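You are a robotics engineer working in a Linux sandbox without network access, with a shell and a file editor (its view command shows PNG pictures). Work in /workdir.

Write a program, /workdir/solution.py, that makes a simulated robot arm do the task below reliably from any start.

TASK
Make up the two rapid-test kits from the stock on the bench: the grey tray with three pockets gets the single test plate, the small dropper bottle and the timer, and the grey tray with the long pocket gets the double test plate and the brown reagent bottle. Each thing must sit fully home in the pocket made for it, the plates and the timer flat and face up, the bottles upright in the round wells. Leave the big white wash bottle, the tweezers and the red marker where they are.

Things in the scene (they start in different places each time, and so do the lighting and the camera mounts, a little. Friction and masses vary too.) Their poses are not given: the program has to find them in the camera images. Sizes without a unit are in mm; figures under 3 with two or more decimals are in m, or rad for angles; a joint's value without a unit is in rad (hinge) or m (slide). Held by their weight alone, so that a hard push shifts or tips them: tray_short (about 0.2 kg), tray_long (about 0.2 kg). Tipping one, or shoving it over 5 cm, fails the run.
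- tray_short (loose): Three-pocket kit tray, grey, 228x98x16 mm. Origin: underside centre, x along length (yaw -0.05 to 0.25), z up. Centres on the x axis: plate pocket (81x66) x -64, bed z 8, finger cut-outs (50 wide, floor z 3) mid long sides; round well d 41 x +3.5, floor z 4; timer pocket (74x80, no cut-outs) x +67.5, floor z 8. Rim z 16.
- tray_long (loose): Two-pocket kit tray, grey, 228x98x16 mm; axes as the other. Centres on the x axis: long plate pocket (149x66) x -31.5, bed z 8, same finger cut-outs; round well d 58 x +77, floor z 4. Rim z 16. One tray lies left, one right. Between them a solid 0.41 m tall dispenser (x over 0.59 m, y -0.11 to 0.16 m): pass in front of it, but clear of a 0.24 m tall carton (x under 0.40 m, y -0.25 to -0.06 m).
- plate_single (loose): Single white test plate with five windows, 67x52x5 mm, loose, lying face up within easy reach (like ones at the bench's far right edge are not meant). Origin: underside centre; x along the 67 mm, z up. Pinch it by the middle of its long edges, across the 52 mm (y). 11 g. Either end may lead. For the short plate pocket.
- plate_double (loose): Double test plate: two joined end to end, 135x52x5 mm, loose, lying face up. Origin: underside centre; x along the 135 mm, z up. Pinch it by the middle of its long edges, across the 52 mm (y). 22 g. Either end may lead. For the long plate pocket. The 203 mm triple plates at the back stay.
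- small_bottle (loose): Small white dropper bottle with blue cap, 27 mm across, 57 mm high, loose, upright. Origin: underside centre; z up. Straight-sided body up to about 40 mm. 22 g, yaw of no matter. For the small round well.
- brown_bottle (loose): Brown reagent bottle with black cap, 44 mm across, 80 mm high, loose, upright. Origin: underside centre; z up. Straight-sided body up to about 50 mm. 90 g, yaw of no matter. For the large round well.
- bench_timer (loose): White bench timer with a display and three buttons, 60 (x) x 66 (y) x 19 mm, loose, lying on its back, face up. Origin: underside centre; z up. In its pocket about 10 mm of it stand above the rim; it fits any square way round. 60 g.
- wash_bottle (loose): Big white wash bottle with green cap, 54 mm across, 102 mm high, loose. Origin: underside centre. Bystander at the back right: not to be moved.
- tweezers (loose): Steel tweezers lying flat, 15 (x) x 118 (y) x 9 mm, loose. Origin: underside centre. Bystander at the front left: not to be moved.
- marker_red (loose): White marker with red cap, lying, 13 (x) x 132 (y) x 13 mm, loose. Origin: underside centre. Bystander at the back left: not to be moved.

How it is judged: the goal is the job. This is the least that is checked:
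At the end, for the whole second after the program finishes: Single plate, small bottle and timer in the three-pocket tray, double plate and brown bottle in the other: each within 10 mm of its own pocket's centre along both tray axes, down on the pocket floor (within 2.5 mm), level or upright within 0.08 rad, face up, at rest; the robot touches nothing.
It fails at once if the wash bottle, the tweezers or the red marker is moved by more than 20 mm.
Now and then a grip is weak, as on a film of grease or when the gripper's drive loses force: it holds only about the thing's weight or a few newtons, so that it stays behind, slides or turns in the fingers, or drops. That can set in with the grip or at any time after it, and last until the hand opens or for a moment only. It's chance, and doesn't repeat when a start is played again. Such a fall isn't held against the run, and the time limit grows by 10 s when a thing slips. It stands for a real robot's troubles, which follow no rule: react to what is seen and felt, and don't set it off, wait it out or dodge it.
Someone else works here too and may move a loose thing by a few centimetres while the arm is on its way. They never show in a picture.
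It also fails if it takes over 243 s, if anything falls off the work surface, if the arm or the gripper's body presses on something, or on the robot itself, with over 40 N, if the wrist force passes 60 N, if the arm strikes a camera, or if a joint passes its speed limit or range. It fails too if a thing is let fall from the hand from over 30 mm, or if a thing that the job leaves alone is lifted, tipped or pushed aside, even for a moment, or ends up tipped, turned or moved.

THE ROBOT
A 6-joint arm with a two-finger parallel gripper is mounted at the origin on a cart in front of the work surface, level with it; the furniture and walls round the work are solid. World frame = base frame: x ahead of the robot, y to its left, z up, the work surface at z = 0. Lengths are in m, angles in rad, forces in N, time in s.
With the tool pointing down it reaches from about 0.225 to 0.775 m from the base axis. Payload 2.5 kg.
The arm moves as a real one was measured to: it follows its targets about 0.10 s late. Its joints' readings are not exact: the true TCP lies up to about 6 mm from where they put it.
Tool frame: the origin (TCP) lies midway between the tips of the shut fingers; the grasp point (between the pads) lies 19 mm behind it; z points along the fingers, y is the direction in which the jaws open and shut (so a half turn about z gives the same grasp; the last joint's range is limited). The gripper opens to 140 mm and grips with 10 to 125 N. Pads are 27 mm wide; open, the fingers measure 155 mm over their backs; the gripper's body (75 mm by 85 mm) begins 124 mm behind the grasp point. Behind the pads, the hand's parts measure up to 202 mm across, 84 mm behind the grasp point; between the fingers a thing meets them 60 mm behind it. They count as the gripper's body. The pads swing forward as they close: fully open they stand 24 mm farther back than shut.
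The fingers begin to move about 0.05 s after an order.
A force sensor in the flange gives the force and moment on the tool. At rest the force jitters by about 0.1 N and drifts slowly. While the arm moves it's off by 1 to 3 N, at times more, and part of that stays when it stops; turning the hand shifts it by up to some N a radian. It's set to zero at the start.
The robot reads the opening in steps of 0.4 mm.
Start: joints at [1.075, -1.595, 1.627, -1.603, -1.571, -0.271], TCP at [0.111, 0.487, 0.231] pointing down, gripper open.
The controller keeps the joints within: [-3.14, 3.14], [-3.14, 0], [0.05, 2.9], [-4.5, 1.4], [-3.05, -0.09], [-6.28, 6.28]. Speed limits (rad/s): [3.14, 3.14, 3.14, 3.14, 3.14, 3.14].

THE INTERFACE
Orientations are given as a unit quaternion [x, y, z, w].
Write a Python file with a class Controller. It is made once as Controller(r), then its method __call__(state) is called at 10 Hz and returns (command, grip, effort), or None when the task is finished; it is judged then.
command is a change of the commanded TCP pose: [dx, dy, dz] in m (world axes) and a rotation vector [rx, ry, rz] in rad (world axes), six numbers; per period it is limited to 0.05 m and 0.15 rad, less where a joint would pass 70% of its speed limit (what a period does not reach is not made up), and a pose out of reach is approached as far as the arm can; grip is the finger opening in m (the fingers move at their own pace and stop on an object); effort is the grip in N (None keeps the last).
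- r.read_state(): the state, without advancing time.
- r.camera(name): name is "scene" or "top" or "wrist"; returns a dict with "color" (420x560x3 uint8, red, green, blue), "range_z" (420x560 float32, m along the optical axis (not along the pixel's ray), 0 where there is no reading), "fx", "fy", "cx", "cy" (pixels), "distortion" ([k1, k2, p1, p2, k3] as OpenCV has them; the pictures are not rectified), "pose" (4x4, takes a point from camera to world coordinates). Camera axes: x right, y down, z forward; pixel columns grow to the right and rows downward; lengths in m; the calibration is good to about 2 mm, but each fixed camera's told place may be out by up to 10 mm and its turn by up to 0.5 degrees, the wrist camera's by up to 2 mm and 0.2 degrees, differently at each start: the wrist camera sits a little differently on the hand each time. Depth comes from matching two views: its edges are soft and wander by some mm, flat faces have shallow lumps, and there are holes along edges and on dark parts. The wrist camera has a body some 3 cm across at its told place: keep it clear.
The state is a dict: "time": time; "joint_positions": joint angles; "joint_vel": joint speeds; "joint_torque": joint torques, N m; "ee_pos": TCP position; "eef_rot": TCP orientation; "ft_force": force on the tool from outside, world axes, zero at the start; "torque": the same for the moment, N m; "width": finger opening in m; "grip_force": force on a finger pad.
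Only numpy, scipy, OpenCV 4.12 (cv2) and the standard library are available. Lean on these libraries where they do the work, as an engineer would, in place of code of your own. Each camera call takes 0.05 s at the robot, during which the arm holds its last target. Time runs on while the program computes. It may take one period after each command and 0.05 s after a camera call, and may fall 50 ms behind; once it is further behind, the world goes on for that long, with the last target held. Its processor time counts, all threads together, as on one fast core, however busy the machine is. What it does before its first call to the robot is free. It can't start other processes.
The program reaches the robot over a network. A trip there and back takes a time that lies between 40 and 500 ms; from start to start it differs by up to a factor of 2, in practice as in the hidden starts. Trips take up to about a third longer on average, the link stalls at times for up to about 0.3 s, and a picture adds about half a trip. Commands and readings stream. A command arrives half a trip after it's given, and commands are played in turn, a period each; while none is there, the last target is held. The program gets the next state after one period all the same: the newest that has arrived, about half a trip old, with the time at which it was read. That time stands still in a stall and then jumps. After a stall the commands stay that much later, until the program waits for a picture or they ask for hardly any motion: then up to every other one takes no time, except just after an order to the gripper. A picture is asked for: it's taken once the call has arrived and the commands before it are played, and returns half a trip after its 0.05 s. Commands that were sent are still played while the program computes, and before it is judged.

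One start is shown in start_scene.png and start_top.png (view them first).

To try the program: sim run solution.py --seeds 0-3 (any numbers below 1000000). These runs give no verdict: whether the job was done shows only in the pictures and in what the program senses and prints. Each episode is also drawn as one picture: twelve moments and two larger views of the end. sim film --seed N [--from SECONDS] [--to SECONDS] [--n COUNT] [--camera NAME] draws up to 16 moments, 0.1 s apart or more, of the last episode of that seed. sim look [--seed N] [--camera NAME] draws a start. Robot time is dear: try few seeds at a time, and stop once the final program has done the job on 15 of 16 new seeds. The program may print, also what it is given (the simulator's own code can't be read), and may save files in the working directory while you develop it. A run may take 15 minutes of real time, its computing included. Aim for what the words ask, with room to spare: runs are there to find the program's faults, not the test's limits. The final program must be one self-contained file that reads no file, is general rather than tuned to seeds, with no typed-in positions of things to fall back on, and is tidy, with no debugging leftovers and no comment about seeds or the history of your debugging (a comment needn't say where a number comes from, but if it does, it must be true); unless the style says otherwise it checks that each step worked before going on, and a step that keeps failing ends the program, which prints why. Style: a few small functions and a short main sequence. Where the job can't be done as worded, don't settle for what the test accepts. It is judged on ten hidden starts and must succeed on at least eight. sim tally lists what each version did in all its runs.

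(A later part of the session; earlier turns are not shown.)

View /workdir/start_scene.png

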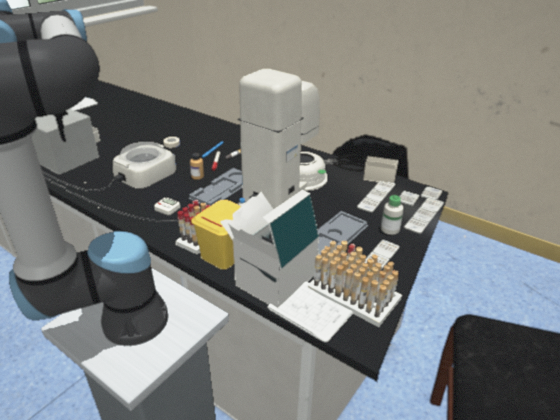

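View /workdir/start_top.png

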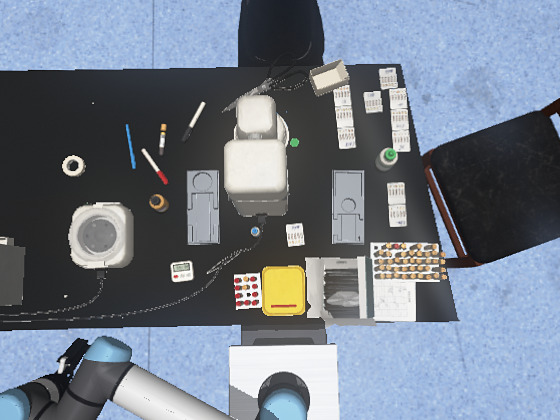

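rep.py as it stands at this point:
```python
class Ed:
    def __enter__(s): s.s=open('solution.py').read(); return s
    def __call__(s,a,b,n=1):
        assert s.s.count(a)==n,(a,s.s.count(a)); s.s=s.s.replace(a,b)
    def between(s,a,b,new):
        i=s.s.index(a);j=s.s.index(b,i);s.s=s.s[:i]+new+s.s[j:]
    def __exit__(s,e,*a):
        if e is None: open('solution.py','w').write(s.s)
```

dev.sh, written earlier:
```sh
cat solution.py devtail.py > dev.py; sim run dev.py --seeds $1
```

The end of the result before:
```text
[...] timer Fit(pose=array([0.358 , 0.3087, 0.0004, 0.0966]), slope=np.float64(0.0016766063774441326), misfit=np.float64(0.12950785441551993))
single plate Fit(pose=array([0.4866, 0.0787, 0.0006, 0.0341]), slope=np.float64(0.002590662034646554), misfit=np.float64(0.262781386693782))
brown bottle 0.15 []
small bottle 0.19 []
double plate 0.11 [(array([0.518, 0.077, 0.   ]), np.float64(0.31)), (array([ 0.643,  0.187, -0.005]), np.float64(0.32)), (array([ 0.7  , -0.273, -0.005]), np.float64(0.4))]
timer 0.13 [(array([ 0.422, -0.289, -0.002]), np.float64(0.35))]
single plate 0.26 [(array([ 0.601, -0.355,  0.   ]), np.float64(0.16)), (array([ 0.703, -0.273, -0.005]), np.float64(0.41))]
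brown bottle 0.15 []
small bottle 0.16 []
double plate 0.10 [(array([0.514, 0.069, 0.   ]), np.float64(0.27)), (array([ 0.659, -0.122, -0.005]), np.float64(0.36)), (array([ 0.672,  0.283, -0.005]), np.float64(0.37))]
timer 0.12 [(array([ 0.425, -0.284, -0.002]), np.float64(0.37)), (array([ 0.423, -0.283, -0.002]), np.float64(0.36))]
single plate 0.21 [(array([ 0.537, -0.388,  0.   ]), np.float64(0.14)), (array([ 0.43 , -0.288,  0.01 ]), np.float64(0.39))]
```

```bash
cd /workdir; python3 - <<'E'
from rep import Ed
with Ed() as r:
    r("    return judge(grid, template, pose)\n","    fit = judge(grid, template, pose)\n    return fit if fit and levels[0] - .003 < fit.pose[2] < levels[1] + .003 else None\n")
E
bash dev.sh 1-2; cat $(ls d/run_*.txt | head -1)
```

```text
seed 1: ran (126.17 s, 4.15 s of it while the program computed)
  peaks (forces smoothed over 0.04 s; joint_speed as a share of its limit): {'wrist_N': 22.16, 'joint_speed': 0.52}
  printed:
    95 s: trouble with the single plate: it slipped from the fingers.
    Stopped at 124 s: the short tray is not to be seen.
    d/run_17992148674
      brown bottle [-4.3  1.7  0.5];  small bottle [-2.2 -5.6 -0. ];  double plate [-0.7  0.7  0.1];  timer [ 2.3 -2.5  0.4];  single plate [ 0.3 -0.7  0.3];
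seed 2: ran (101.0 s, 4.48 s of it while the program computed)
  peaks (forces smoothed over 0.04 s; joint_speed as a share of its limit): {'wrist_N': 19.38, 'joint_speed': 0.53}; upsets: ['plate_single was moved 19 mm at 11.2 s']
  printed:
    Stopped at 99 s: the timer is not home after 4 tries.
    d/run_17992148520
      brown bottle [-0.8 -1.1  0.7];  small bottle [-2.1  2.2 -0.2];  double plate [  35.4 -160.2   -8. ];  timer [-36.8 108.4  -7.6];  single plate [  -8.8 -155.1   -7.5];
seed 1 drawn, picture: /workdir/pics/film_5_1.png
seed 2 drawn, picture: /workdir/pics/film_5_2.png
2 run
0.0 > survey
7.5    short [ 0.5567  0.2365  0.0003 -0.011 ] 0.00 0.27
7.5    long [ 0.5681 -0.1924  0.0003 -0.0125] 0.00 0.25
7.5    brown bottle [ 0.488  -0.0427  0.001   0.1   ] 0.02 0.14
7.5    small bottle [ 0.5693  0.3707 -0.0009  0.1   ] 0.25 0.19
7.5    double plate [ 0.568  -0.356   0.      0.0029] 0.00 0.11
7.5    timer [0.3587 0.3087 0.0004 0.1146] 0.00 0.12
7.5    single plate [ 0.4833  0.076   0.0005 -0.0957] 0.01 0.29
7.5 > approach brown bottle
7.5 > travel [ 0.4884 -0.0422  0.106   4.027   0.04  ]
11.4 > spot brown bottle
11.4 > look
11.8   seen [ 0.488  -0.044   0.0007  0.1   ] 0.04 0.11
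11.8 > grasp brown bottle [ 0.4884 -0.0435  0.0258  4.027   0.04  ]
14.6   width 0.0427 touch None level -0.0043
14.6 > carry brown bottle [ 0.4884 -0.0435  0.0258  4.027   0.04  ] [ 0.6456 -0.193   0.0292  3.9145  0.04  ]
15.2 > look
15.5   tray long [ 0.5681 -0.1944  0.0002 -0.0125] 0.18
15.5   in hand [ 0.9 -0.  -0.3]
15.5 > travel [ 0.6456 -0.193   0.0549  3.9145  0.04  ] load
17.8 > line_up brown bottle [ 0.6451 -0.1934  0.004  -0.0125]
17.8 > look
18.1   tray long [ 0.5654 -0.1964  0.0003 -0.018 ] 0.19
18.1   in hand [ 0.9 -0.9  0.1]
19.0 > put_down brown bottle 0.004
21.5 > withdraw brown bottle
22.9 > spot brown bottle 0.03
22.9 > look
23.2   tray long [ 0.5661 -0.1957  0.0002 -0.0125] 0.20
23.2   seen [ 0.6423 -0.1978  0.0047  3.9145] 0.06 0.12
23.2 > approach small bottle
23.2 > travel [0.5699 0.3709 0.0801 3.5034 0.04  ]
27.4 > spot small bottle
27.4 > look
27.7   tray short [ 0.5567  0.2317  0.0002 -0.004 ] 0.16
27.7   seen [0.5713 0.3674 0.0001 0.1   ] 0.11 0.09
27.7 > grasp small bottle [0.5719 0.3676 0.0183 3.5034 0.04  ]
30.5   width 0.0249 touch None level -0.0046
30.5 > carry small bottle [0.5719 0.3676 0.0183 3.5034 0.04  ] [0.5608 0.2317 0.0223 3.1376 0.04  ]
31.1 > look
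31.4   tray short [ 0.5574  0.2317  0.0002 -0.0095] 0.16
31.4   in hand [ 0.7 -0.2 -0.4]
31.4 > travel [0.5608 0.2317 0.0478 3.1376 0.04  ] load
33.2 > line_up small bottle [ 0.5602  0.2317  0.004  -0.004 ]
33.2 > look
33.5   tray short [ 0.5547  0.233   0.0002 -0.0026] 0.23
33.5   in hand [0.7 0.  0.1]
34.3 > put_down small bottle 0.004
37.0 > withdraw small bottle
38.3 > spot small bottle 0.03
38.3 > look
38.6   tray short [ 0.5547  0.233   0.0001 -0.0081] 0.18
38.6   seen [0.5582 0.233  0.0038 3.1376] 0.13 0.09
38.6 > approach timer
38.6 > travel [0.3587 0.3087 0.0404 3.2562 0.    ]
41.4 > spot timer
41.4 > look
41.7   seen [ 0.3627  0.3088  0.0004 -1.3515] 0.00 0.15
41.7 > grasp timer [0.3627 0.3088 0.0068 3.3609 0.    ]
47.8   width 0.0620 touch 0.0005035041594342524 level -0.0039
47.8 > carry timer [0.3627 0.3088 0.0068 3.3609 0.    ] [0.495  0.339  0.0064 3.1416 0.    ]
48.4 > look
48.6   in hand [ 0.4 -1.5  0.7]
48.6 > travel [0.495  0.339  0.0371 3.1416 0.    ] load
50.4 > line_up timer [0.495 0.339 0.    0.   ]
50.4 > look
50.7   tray short [ 0.5567  0.2323  0.0001 -0.0081] 0.28
50.7   in hand [ 0.  -2.   0.1]
50.7 > put_down timer 0.0
54.0 > withdraw timer
55.1 > spot timer 0.03
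55.1 > look
55.4   tray short [ 0.5567  0.2269  0.0001 -0.0915] 0.32
55.4   seen [0.493  0.3404 0.0004 3.0875] 0.00 0.10
55.4 > approach timer
55.4 > travel [0.4942 0.3403 0.0404 3.0875 0.08  ]
57.0 > spot timer
57.0 > look
57.3   tray short [ 0.5581  0.2322  0.0001 -0.0095] 0.30
57.3   seen [0.4923 0.3391 0.0004 3.1056] 0.01 0.10
57.3 > grasp timer [0.4935 0.3391 0.0079 3.1056 0.08  ]
62.9   width 0.0612 touch 0.00032596819845916863 level -0.0043
62.9 > carry timer [0.4935 0.3391 0.0079 3.1056 0.08  ] [0.5602 0.339  0.0075 3.1416 0.08  ]
63.5 > look
63.8   tray short [ 0.5568  0.2329  0.0001 -0.0011] 0.28
63.8   in hand [1.3 0.  0.6]
63.8 > travel [0.5602 0.339  0.038  3.1416 0.08  ] load
65.0 > line_up timer [0.559 0.339 0.    0.   ]
65.0 > look
65.3   tray short [ 0.5568  0.2322  0.0002 -0.0066] 0.24
65.3   in hand [1.3 0.6 0. ]
65.3 > put_down timer 0.0
68.6 > withdraw timer
69.7 > spot timer 0.03
69.7 > look
70.0   tray short [ 0.5568  0.2315  0.0002 -0.0066] 0.27
70.0   seen [0.5602 0.339  0.0004 3.1416] 0.00 0.10
70.0 > approach timer
70.0 > travel [0.5626 0.339  0.0404 3.1416 0.16  ]
71.6 > spot timer
71.6 > look
71.9   tray short [0.5575 0.2322 0.0002 0.0059] 0.26
71.9   seen [0.5596 0.339  0.0004 3.1416] 0.00 0.10
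71.9 > grasp timer [0.562  0.339  0.009  3.1416 0.16  ]
77.4   width 0.0609 touch 0.00018494552656770843 level -0.0045
77.4 > carry timer [0.562  0.339  0.009  3.1416 0.16  ] [0.5914 0.337  0.0086 3.1416 0.16  ]
78.0 > look
78.2   tray short [0.5568 0.2322 0.0002 0.0004] 0.25
78.2   in hand [4.  0.6 0.4]
78.2 > travel [0.5914 0.337  0.039  3.1416 0.16  ] load
79.5 > line_up timer [0.589 0.337 0.    0.   ]
79.5 > look
79.7   tray short [ 0.5568  0.2308  0.0002 -0.0051] 0.20
79.7   in hand [3.4 0.7 0. ]
79.7 > put_down timer 0.0
83.2 > withdraw timer
84.3 > spot timer 0.03
84.3 > look
84.6   tray short [ 0.5568  0.2308  0.0002 -0.0051] 0.22
84.6   seen [0.5895 0.3363 0.0004 3.1056] 0.00 0.11
84.6 > approach timer
84.6 > travel [0.5919 0.3362 0.0404 3.1056 0.16  ]
86.1 > spot timer
86.1 > look
86.4   tray short [0.5568 0.2315 0.0002 0.0004] 0.22
86.4   seen [0.5881 0.3356 0.0004 3.1416] 0.01 0.10
86.4 > grasp timer [0.5905 0.3356 0.009  3.1416 0.16  ]
91.7   width 0.0609 touch 0.000283284388531509 level -0.0045
91.7 > carry timer [0.5905 0.3356 0.009  3.1416 0.16  ] [0.5894 0.339  0.0086 3.1416 0.16  ]
92.4 > look
92.7   tray short [ 0.5568  0.2308  0.0002 -0.0051] 0.21
92.7   in hand [2.7 1.4 0.5]
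92.7 > travel [0.5894 0.339  0.0391 3.1416 0.16  ] load
93.9 > line_up timer [0.587 0.339 0.    0.   ]
93.9 > look
94.2   tray short [ 0.5568  0.2308  0.0002 -0.0051] 0.21
94.2   in hand [ 2.   1.4 -0. ]
94.2 > put_down timer 0.0
97.5 > withdraw timer
98.5 > spot timer 0.03
98.5 > look
98.9   tray short [ 0.5568  0.2308  0.0002 -0.0051] 0.22
98.9   seen [0.5881 0.339  0.0004 3.127 ] 0.00 0.10
```

```bash
cd /workdir; sed -n '/approach double/,$p' d/run_17992148674.txt | cut -c1-150; cat > lg.py <<'E'
import pickle,sys,numpy as np
np.set_printoptions(precision=4,suppress=True,linewidth=200)
shots,log=pickle.load(open(sys.argv[1],'rb'))
for s,p,g in log:
    if float(sys.argv[2])<=s['time']<=float(sys.argv[3]): print('%.2f'%s['time'],p,'ee',s['ee_pos'],'g %.3f w %.4f F %.1f'%(g,s['width'],s['grip_force']),s['ft_force'].round(1))
E
python3 lg.py d/run_17992148674.pkl 91 98
```

View /workdir/pics/film_5_1.png

```text
59.4 > approach double plate
59.4 > travel [ 0.568  -0.3747  0.04    3.5558  0.    ]
62.1 > spot double plate
62.1 > look
62.3   tray short [ 0.5547 -0.2053  0.0001  0.246 ] 0.31
62.3   seen [ 0.5667 -0.376   0.0001  0.4052] 0.00 0.07
62.3 > grasp double plate [ 0.5667 -0.376  -0.0014  3.5468  0.    ]
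67.1   width 0.0507 touch -0.0004784144218206573 level -0.0029
67.1 > carry double plate [ 0.5667 -0.376  -0.0014  3.5468  0.    ] [0.5287 0.2364 0.0064 3.2291 0.    ]
67.7 > look
68.0   in hand [ 0.5  1.2 -0.3]
68.0 > travel [0.5287 0.2364 0.0281 3.2291 0.    ] load
74.6 > line_up double plate [0.5287 0.2364 0.008  0.0875]
74.6 > look
74.9   tray long [0.5635 0.2399 0.0002 0.054 ] 0.38
74.9   in hand [1.5 1.9 0. ]
75.8 > put_down double plate 0.008
78.5 > withdraw double plate
79.6 > spot double plate 0.03
79.6 > look
79.9   seen [0.5313 0.2389 0.0081 3.1956] 0.00 0.11
79.9 > approach single plate
79.9 > travel [0.5116 0.0713 0.0406 3.1428 0.28  ]
84.2 > spot single plate
84.2 > look
84.5   seen [ 0.488   0.0699  0.0003 -0.0152] 0.00 0.13
84.5 > travel [0.4898 0.0699 0.0403 3.1263 0.12  ]
88.9 > spot single plate
88.9 > look
89.2   seen [ 0.488   0.0713  0.0002 -0.0317] 0.01 0.13
89.2 > grasp single plate [0.4898 0.0712 0.0003 3.1099 0.12  ]
94.5   width 0.0507 touch -0.0009924117358800551 level -0.0027
94.5 > carry single plate [0.4898 0.0712 0.0003 3.1099 0.12  ] [ 0.4908 -0.2213  0.0081  0.246   0.12  ]
95.1 > recover single plate
95.5 > withdraw single plate
96.6 > spot single plate 0.12
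96.6 > look
96.9   seen [0.4885 0.0699 0.0003 3.1428] 0.00 0.13
96.9 > approach single plate
96.9 > travel [0.4903 0.0699 0.0403 3.1428 0.12  ]
98.3 > spot single plate
98.3 > look
98.6   seen [0.4878 0.0699 0.0003 3.1263] 0.00 0.13
98.6 > grasp single plate [0.4896 0.0699 0.0004 3.1263 0.12  ]
103.7   width 0.0507 touch -0.001022704771185345 level -0.0027
103.7 > carry single plate [0.4896 0.0699 0.0004 3.1263 0.12  ] [ 0.4908 -0.2213  0.0081  0.246   0.12  ]
104.4 > look
104.7   in hand [ 1.3  0.6 -0.9]
104.7 > travel [ 0.4908 -0.2213  0.0292  0.246   0.12  ] load
108.4 > line_up single plate [ 0.4926 -0.2209  0.008   0.246 ]
108.4 > look
108.7   tray short [ 0.5567 -0.2013  0.0003  0.2515] 0.32
108.7   in hand [1.3 2.4 0.2]
109.6 > put_down single plate 0.008
112.5 > withdraw single plate
113.5 > spot single plate 0.03
113.5 > look
113.8   tray short [ 0.5567 -0.2007  0.0004  0.2625] 0.37
113.8   seen [ 0.4954 -0.2179  0.0083  0.2673] 0.00 0.11
113.8 > survey
113.8 > travel [ 0.48   -0.29    0.28    3.1416  0.1   ]
91.02 [ 0.4898  0.0712 -0.0041  3.1099  0.12  ] ee [0.4898 0.0712 0.0066] g 0.072 w 0.0718 F 0.0 [-0.3  9.5  0.6]
91.10 [ 0.4898  0.0712 -0.0041  3.1099  0.12  ] ee [0.4897 0.0713 0.0017] g 0.072 w 0.0718 F 0.0 [-0.4  9.6  0.9]
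91.17 [ 0.4898  0.0712 -0.0041  3.1099  0.12  ] ee [ 0.4897  0.0712 -0.0015] g 0.072 w 0.0718 F 0.0 [-0.2  9.5  1.4]
91.26 [ 0.4898  0.0712 -0.0045  3.1099  0.12  ] ee [ 0.4897  0.0712 -0.0036] g 0.072 w 0.0718 F 0.0 [-0.1  9.2  0.5]
91.42 [ 0.4898  0.0712 -0.0049  3.1099  0.12  ] ee [ 0.4898  0.0712 -0.0041] g 0.072 w 0.0718 F 0.0 [0.1 9.2 1.2]
91.49 [ 0.4898  0.0712 -0.0051  3.1099  0.12  ] ee [ 0.4898  0.0712 -0.0041] g 0.072 w 0.0718 F 0.0 [0.2 9.3 1.1]
91.60 [ 0.4898  0.0712 -0.0051  3.1099  0.12  ] ee [ 0.4898  0.0712 -0.0041] g 0.072 w 0.0718 F 0.0 [0.3 9.2 1.2]
91.71 [ 0.4898  0.0712 -0.0053  3.1099  0.12  ] ee [ 0.4898  0.0712 -0.0043] g 0.072 w 0.0718 F 0.0 [0.1 9.1 1.2]
91.82 [ 0.4898  0.0712 -0.0056  3.1099  0.12  ] ee [ 0.4898  0.0712 -0.0046] g 0.072 w 0.0718 F 0.0 [0.4 9.  1.5]
91.91 [ 0.4898  0.0712 -0.006   3.1099  0.12  ] ee [ 0.4898  0.0712 -0.005 ] g 0.072 w 0.0718 F 0.0 [0.1 9.3 1.3]
92.02 [ 0.4898  0.0712 -0.0061  3.1099  0.12  ] ee [ 0.4898  0.0712 -0.0051] g 0.072 w 0.0718 F 0.0 [0.3 9.3 1.2]
92.11 [ 0.4898  0.0712 -0.0062  3.1099  0.12  ] ee [ 0.4898  0.0712 -0.0052] g 0.072 w 0.0718 F 0.0 [0.2 9.3 1. ]
92.21 [ 0.4898  0.0712 -0.0064  3.1099  0.12  ] ee [ 0.4898  0.0713 -0.0054] g 0.072 w 0.0718 F 0.0 [0.3 9.3 0.9]
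92.27 [ 0.4898  0.0712 -0.0066  3.1099  0.12  ] ee [ 0.4898  0.0712 -0.0056] g 0.072 w 0.0718 F 0.0 [0.1 9.2 1.2]
92.41 [ 0.4898  0.0712 -0.007   3.1099  0.12  ] ee [ 0.4898  0.0712 -0.006 ] g 0.072 w 0.0718 F 0.0 [0.4 9.1 1. ]
92.52 [ 0.4898  0.0712 -0.0071  3.1099  0.12  ] ee [ 0.4898  0.0712 -0.0061] g 0.072 w 0.0718 F 0.0 [0.2 9.2 0.9]
92.60 [ 0.4898  0.0712 -0.0072  3.1099  0.12  ] ee [ 0.4898  0.0712 -0.0062] g 0.072 w 0.0718 F 0.0 [0.  9.3 1. ]
92.72 [ 0.4898  0.0712 -0.0074  3.1099  0.12  ] ee [ 0.4898  0.0712 -0.0064] g 0.072 w 0.0718 F 0.0 [0.1 9.  1. ]
92.81 [ 0.4898  0.0712 -0.0077  3.1099  0.12  ] ee [ 0.4898  0.0713 -0.0067] g 0.072 w 0.0718 F 0.2 [0.3 9.2 1.4]
92.90 [ 0.4898  0.0712 -0.0073  3.1099  0.12  ] ee [ 0.4899  0.0713 -0.0068] g 0.072 w 0.0718 F 2.3 [-1.6  8.7  5.3]
93.02 [ 0.4898  0.0712 -0.007   3.1099  0.12  ] ee [ 0.4899  0.0713 -0.0069] g 0.072 w 0.0722 F 3.8 [-3.4  8.9  8.4]
93.10 [ 0.4898  0.0712 -0.0066  3.1099  0.12  ] ee [ 0.4899  0.0713 -0.007 ] g 0.072 w 0.0722 F 4.8 [-4.7  9.  10.8]
93.18 [ 0.4898  0.0712 -0.0055  3.1099  0.12  ] ee [ 0.49    0.0713 -0.007 ] g 0.072 w 0.0722 F 6.6 [-6.3  8.9 14.3]
93.31 [ 0.4898  0.0712 -0.0044  3.1099  0.12  ] ee [ 0.49    0.0713 -0.007 ] g 0.072 w 0.0722 F 6.7 [-7.   9.1 14.3]
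93.38 [ 0.4898  0.0712 -0.0034  3.1099  0.12  ] ee [ 0.4899  0.0713 -0.0069] g 0.072 w 0.0722 F 4.2 [-4.2  8.9  9.4]
93.46 [ 0.4898  0.0712 -0.0034  3.1099  0.12  ] ee [ 0.4899  0.0713 -0.0068] g 0.067 w 0.0722 F 2.1 [-2.2  8.8  5.1]
93.62 [ 0.4898  0.0712 -0.0034  3.1099  0.12  ] ee [ 0.4898  0.0713 -0.0063] g 0.062 w 0.0718 F 0.0 [0.1 8.9 0.6]
93.67 [ 0.4898  0.0712 -0.0034  3.1099  0.12  ] ee [ 0.4898  0.0713 -0.0057] g 0.057 w 0.0718 F 0.0 [-0.1  9.1  1.3]
93.77 [ 0.4898  0.0712 -0.0034  3.1099  0.12  ] ee [ 0.4898  0.0712 -0.0047] g 0.052 w 0.0718 F 0.0 [-0.1  9.1  0.5]
93.92 [ 0.4898  0.0712 -0.0034  3.1099  0.12  ] ee [ 0.4898  0.0712 -0.0034] g 0.047 w 0.0669 F 0.0 [-0.3  9.   0.3]
94.00 [ 0.4898  0.0712 -0.0034  3.1099  0.12  ] ee [ 0.4898  0.0713 -0.0033] g 0.042 w 0.0624 F 0.0 [-0.1  8.7  0.3]
94.09 [ 0.4898  0.0712 -0.0034  3.1099  0.12  ] ee [ 0.4898  0.0712 -0.0034] g 0.000 w 0.0575 F 0.0 [-0.   8.5  0.5]
94.21 [ 0.4898  0.0712 -0.0034  3.1099  0.12  ] ee [ 0.4898  0.0712 -0.0033] g 0.000 w 0.0522 F 0.0 [-0.3  8.8  0.5]
94.31 [ 0.4898  0.0712 -0.0034  3.1099  0.12  ] ee [ 0.49    0.0712 -0.0031] g 0.000 w 0.0507 F 19.9 [-0.5  8.9  3.1]
94.39 [ 0.4898  0.0712 -0.0034  3.1099  0.12  ] ee [ 0.49    0.0712 -0.0032] g 0.000 w 0.0507 F 19.9 [-0.5  8.8  3.1]
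94.52 [ 0.4898  0.0712 -0.0008  3.1099  0.12  ] ee [ 0.49    0.0712 -0.0032] g 0.000 w 0.0507 F 20.1 [-0.2  8.7  2.3]
94.60 [0.4898 0.0712 0.0043 3.1099 0.12  ] ee [ 0.4898  0.0712 -0.0033] g 0.000 w 0.0518 F 1.1 [-0.4  8.6  0.4]
94.71 [0.4898 0.0712 0.012  3.1099 0.12  ] ee [ 0.4898  0.0712 -0.0033] g 0.000 w 0.0518 F 0.7 [-0.1  8.6  0.7]
94.82 [0.4898 0.0712 0.0197 3.1099 0.12  ] ee [ 0.4898  0.0712 -0.0034] g 0.000 w 0.0518 F 0.6 [-0.4  8.8  0.7]
94.89 [0.4898 0.0712 0.0248 3.1099 0.12  ] ee [ 0.4897  0.0712 -0.0029] g 0.000 w 0.0518 F 0.6 [0.1 9.1 0.4]
95.01 [0.4898 0.0712 0.0274 3.1099 0.12  ] ee [0.4897 0.0712 0.0004] g 0.000 w 0.0518 F 0.3 [-0.1  8.8  0.1]
95.12 [0.4898 0.0712 0.0274 3.1099 0.12  ] ee [0.4897 0.0712 0.0066] g 0.000 w 0.0231 F 0.0 [ 0.2  8.8 -0.9]
95.22 [0.4898 0.0712 0.0274 3.1099 0.12  ] ee [0.4898 0.0712 0.0141] g 0.000 w 0.0000 F 0.0 [-0.2  9.6  0.1]
95.24 [0.4898 0.0712 0.0274 3.1099 0.12  ] ee [0.4898 0.0712 0.016 ] g 0.000 w 0.0000 F 0.0 [-1.1  9.3 -0.2]
95.39 [0.4898 0.0712 0.0274 3.1099 0.12  ] ee [0.4899 0.0712 0.0245] g 0.000 w 0.0000 F 0.0 [-0.4  9.   0.3]
95.51 [0.4898 0.0712 0.0274 3.1099 0.12  ] ee [0.4899 0.0712 0.0271] g 0.064 w 0.0000 F 0.0 [-0.2  8.7  0.1]
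95.61 [0.4898 0.0712 0.0274 3.1099 0.12  ] ee [0.4899 0.0712 0.0274] g 0.064 w 0.0000 F 0.0 [-0.3  8.8  0.1]
95.70 [0.4898 0.0712 0.0274 3.1099 0.12  ] ee [0.4898 0.0712 0.0274] g 0.064 w 0.0000 F 0.0 [-0.3  8.6  0.1]
95.79 [0.4898 0.0712 0.0274 3.1099 0.12  ] ee [0.4898 0.0712 0.0274] g 0.064 w 0.0000 F 0.0 [-0.4  8.9 -0.2]
95.90 [0.4898 0.0712 0.0274 3.1099 0.12  ] ee [0.4898 0.0712 0.0274] g 0.064 w 0.0098 F 0.0 [-0.1  8.8 -0.2]
96.02 [0.4898 0.0712 0.0274 3.1099 0.12  ] ee [0.4898 0.0712 0.0274] g 0.064 w 0.0389 F 0.0 [-0.1  8.6  0.1]
96.10 [0.4898 0.0712 0.0274 3.1099 0.12  ] ee [0.4898 0.0712 0.0274] g 0.064 w 0.0597 F 0.0 [-0.3  8.6  0.1]
96.19 [0.4898 0.0712 0.0307 3.1099 0.12  ] ee [0.4898 0.0712 0.0274] g 0.064 w 0.0639 F 0.0 [-0.2  8.8  0.1]
96.29 [0.4898 0.0712 0.0374 3.1099 0.12  ] ee [0.4898 0.0712 0.0274] g 0.064 w 0.0639 F 0.0 [-0.2  8.5  0.2]
96.41 [0.4898 0.0712 0.044  3.1099 0.12  ] ee [0.4898 0.0712 0.0274] g 0.064 w 0.0639 F 0.0 [-0.2  8.7 -0.1]
96.48 [0.4898 0.0712 0.0473 3.1099 0.12  ] ee [0.4898 0.0712 0.0274] g 0.064 w 0.0639 F 0.0 [-0.4  8.7  0. ]
96.62 [0.4898 0.0712 0.0473 3.1099 0.12  ] ee [0.4897 0.0712 0.028 ] g 0.087 w 0.0639 F 0.0 [-0.4  9.1 -0.4]
96.67 [0.4898 0.0712 0.0473 3.1099 0.12  ] ee [0.4897 0.0713 0.0296] g 0.087 w 0.0639 F 0.0 [ 0.   8.4 -0.3]
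96.82 [0.4898 0.0712 0.0473 3.1099 0.12  ] ee [0.4898 0.0712 0.0375] g 0.087 w 0.0639 F 0.0 [-0.4  8.8 -0.4]
96.90 [0.4899 0.0709 0.0473 3.1181 0.12  ] ee [0.4899 0.0712 0.0427] g 0.072 w 0.0639 F 0.0 [-0.2  8.8  0.7]
97.59 [0.4901 0.0706 0.0473 3.1263 0.12  ] ee [0.4898 0.0712 0.0473] g 0.072 w 0.0869 F 0.0 [-0.1  8.7  0.2]
97.72 [0.4902 0.0703 0.0473 3.1346 0.12  ] ee [0.4898 0.0712 0.0473] g 0.072 w 0.0869 F 0.0 [-0.   8.8  0.1]
97.82 [0.4903 0.0699 0.0473 3.1428 0.12  ] ee [0.4898 0.0712 0.0473] g 0.072 w 0.0869 F 0.0 [ 0.   8.8 -0.1]
97.90 [0.4903 0.0699 0.0449 3.1428 0.12  ] ee [0.4898 0.0711 0.0473] g 0.072 w 0.0771 F 0.0 [ 0.2  8.7 -0.5]
98.00 [0.4903 0.0699 0.0424 3.1428 0.12  ] ee [0.4899 0.0709 0.0473] g 0.072 w 0.0718 F 0.0 [0.  9.1 0.4]
```

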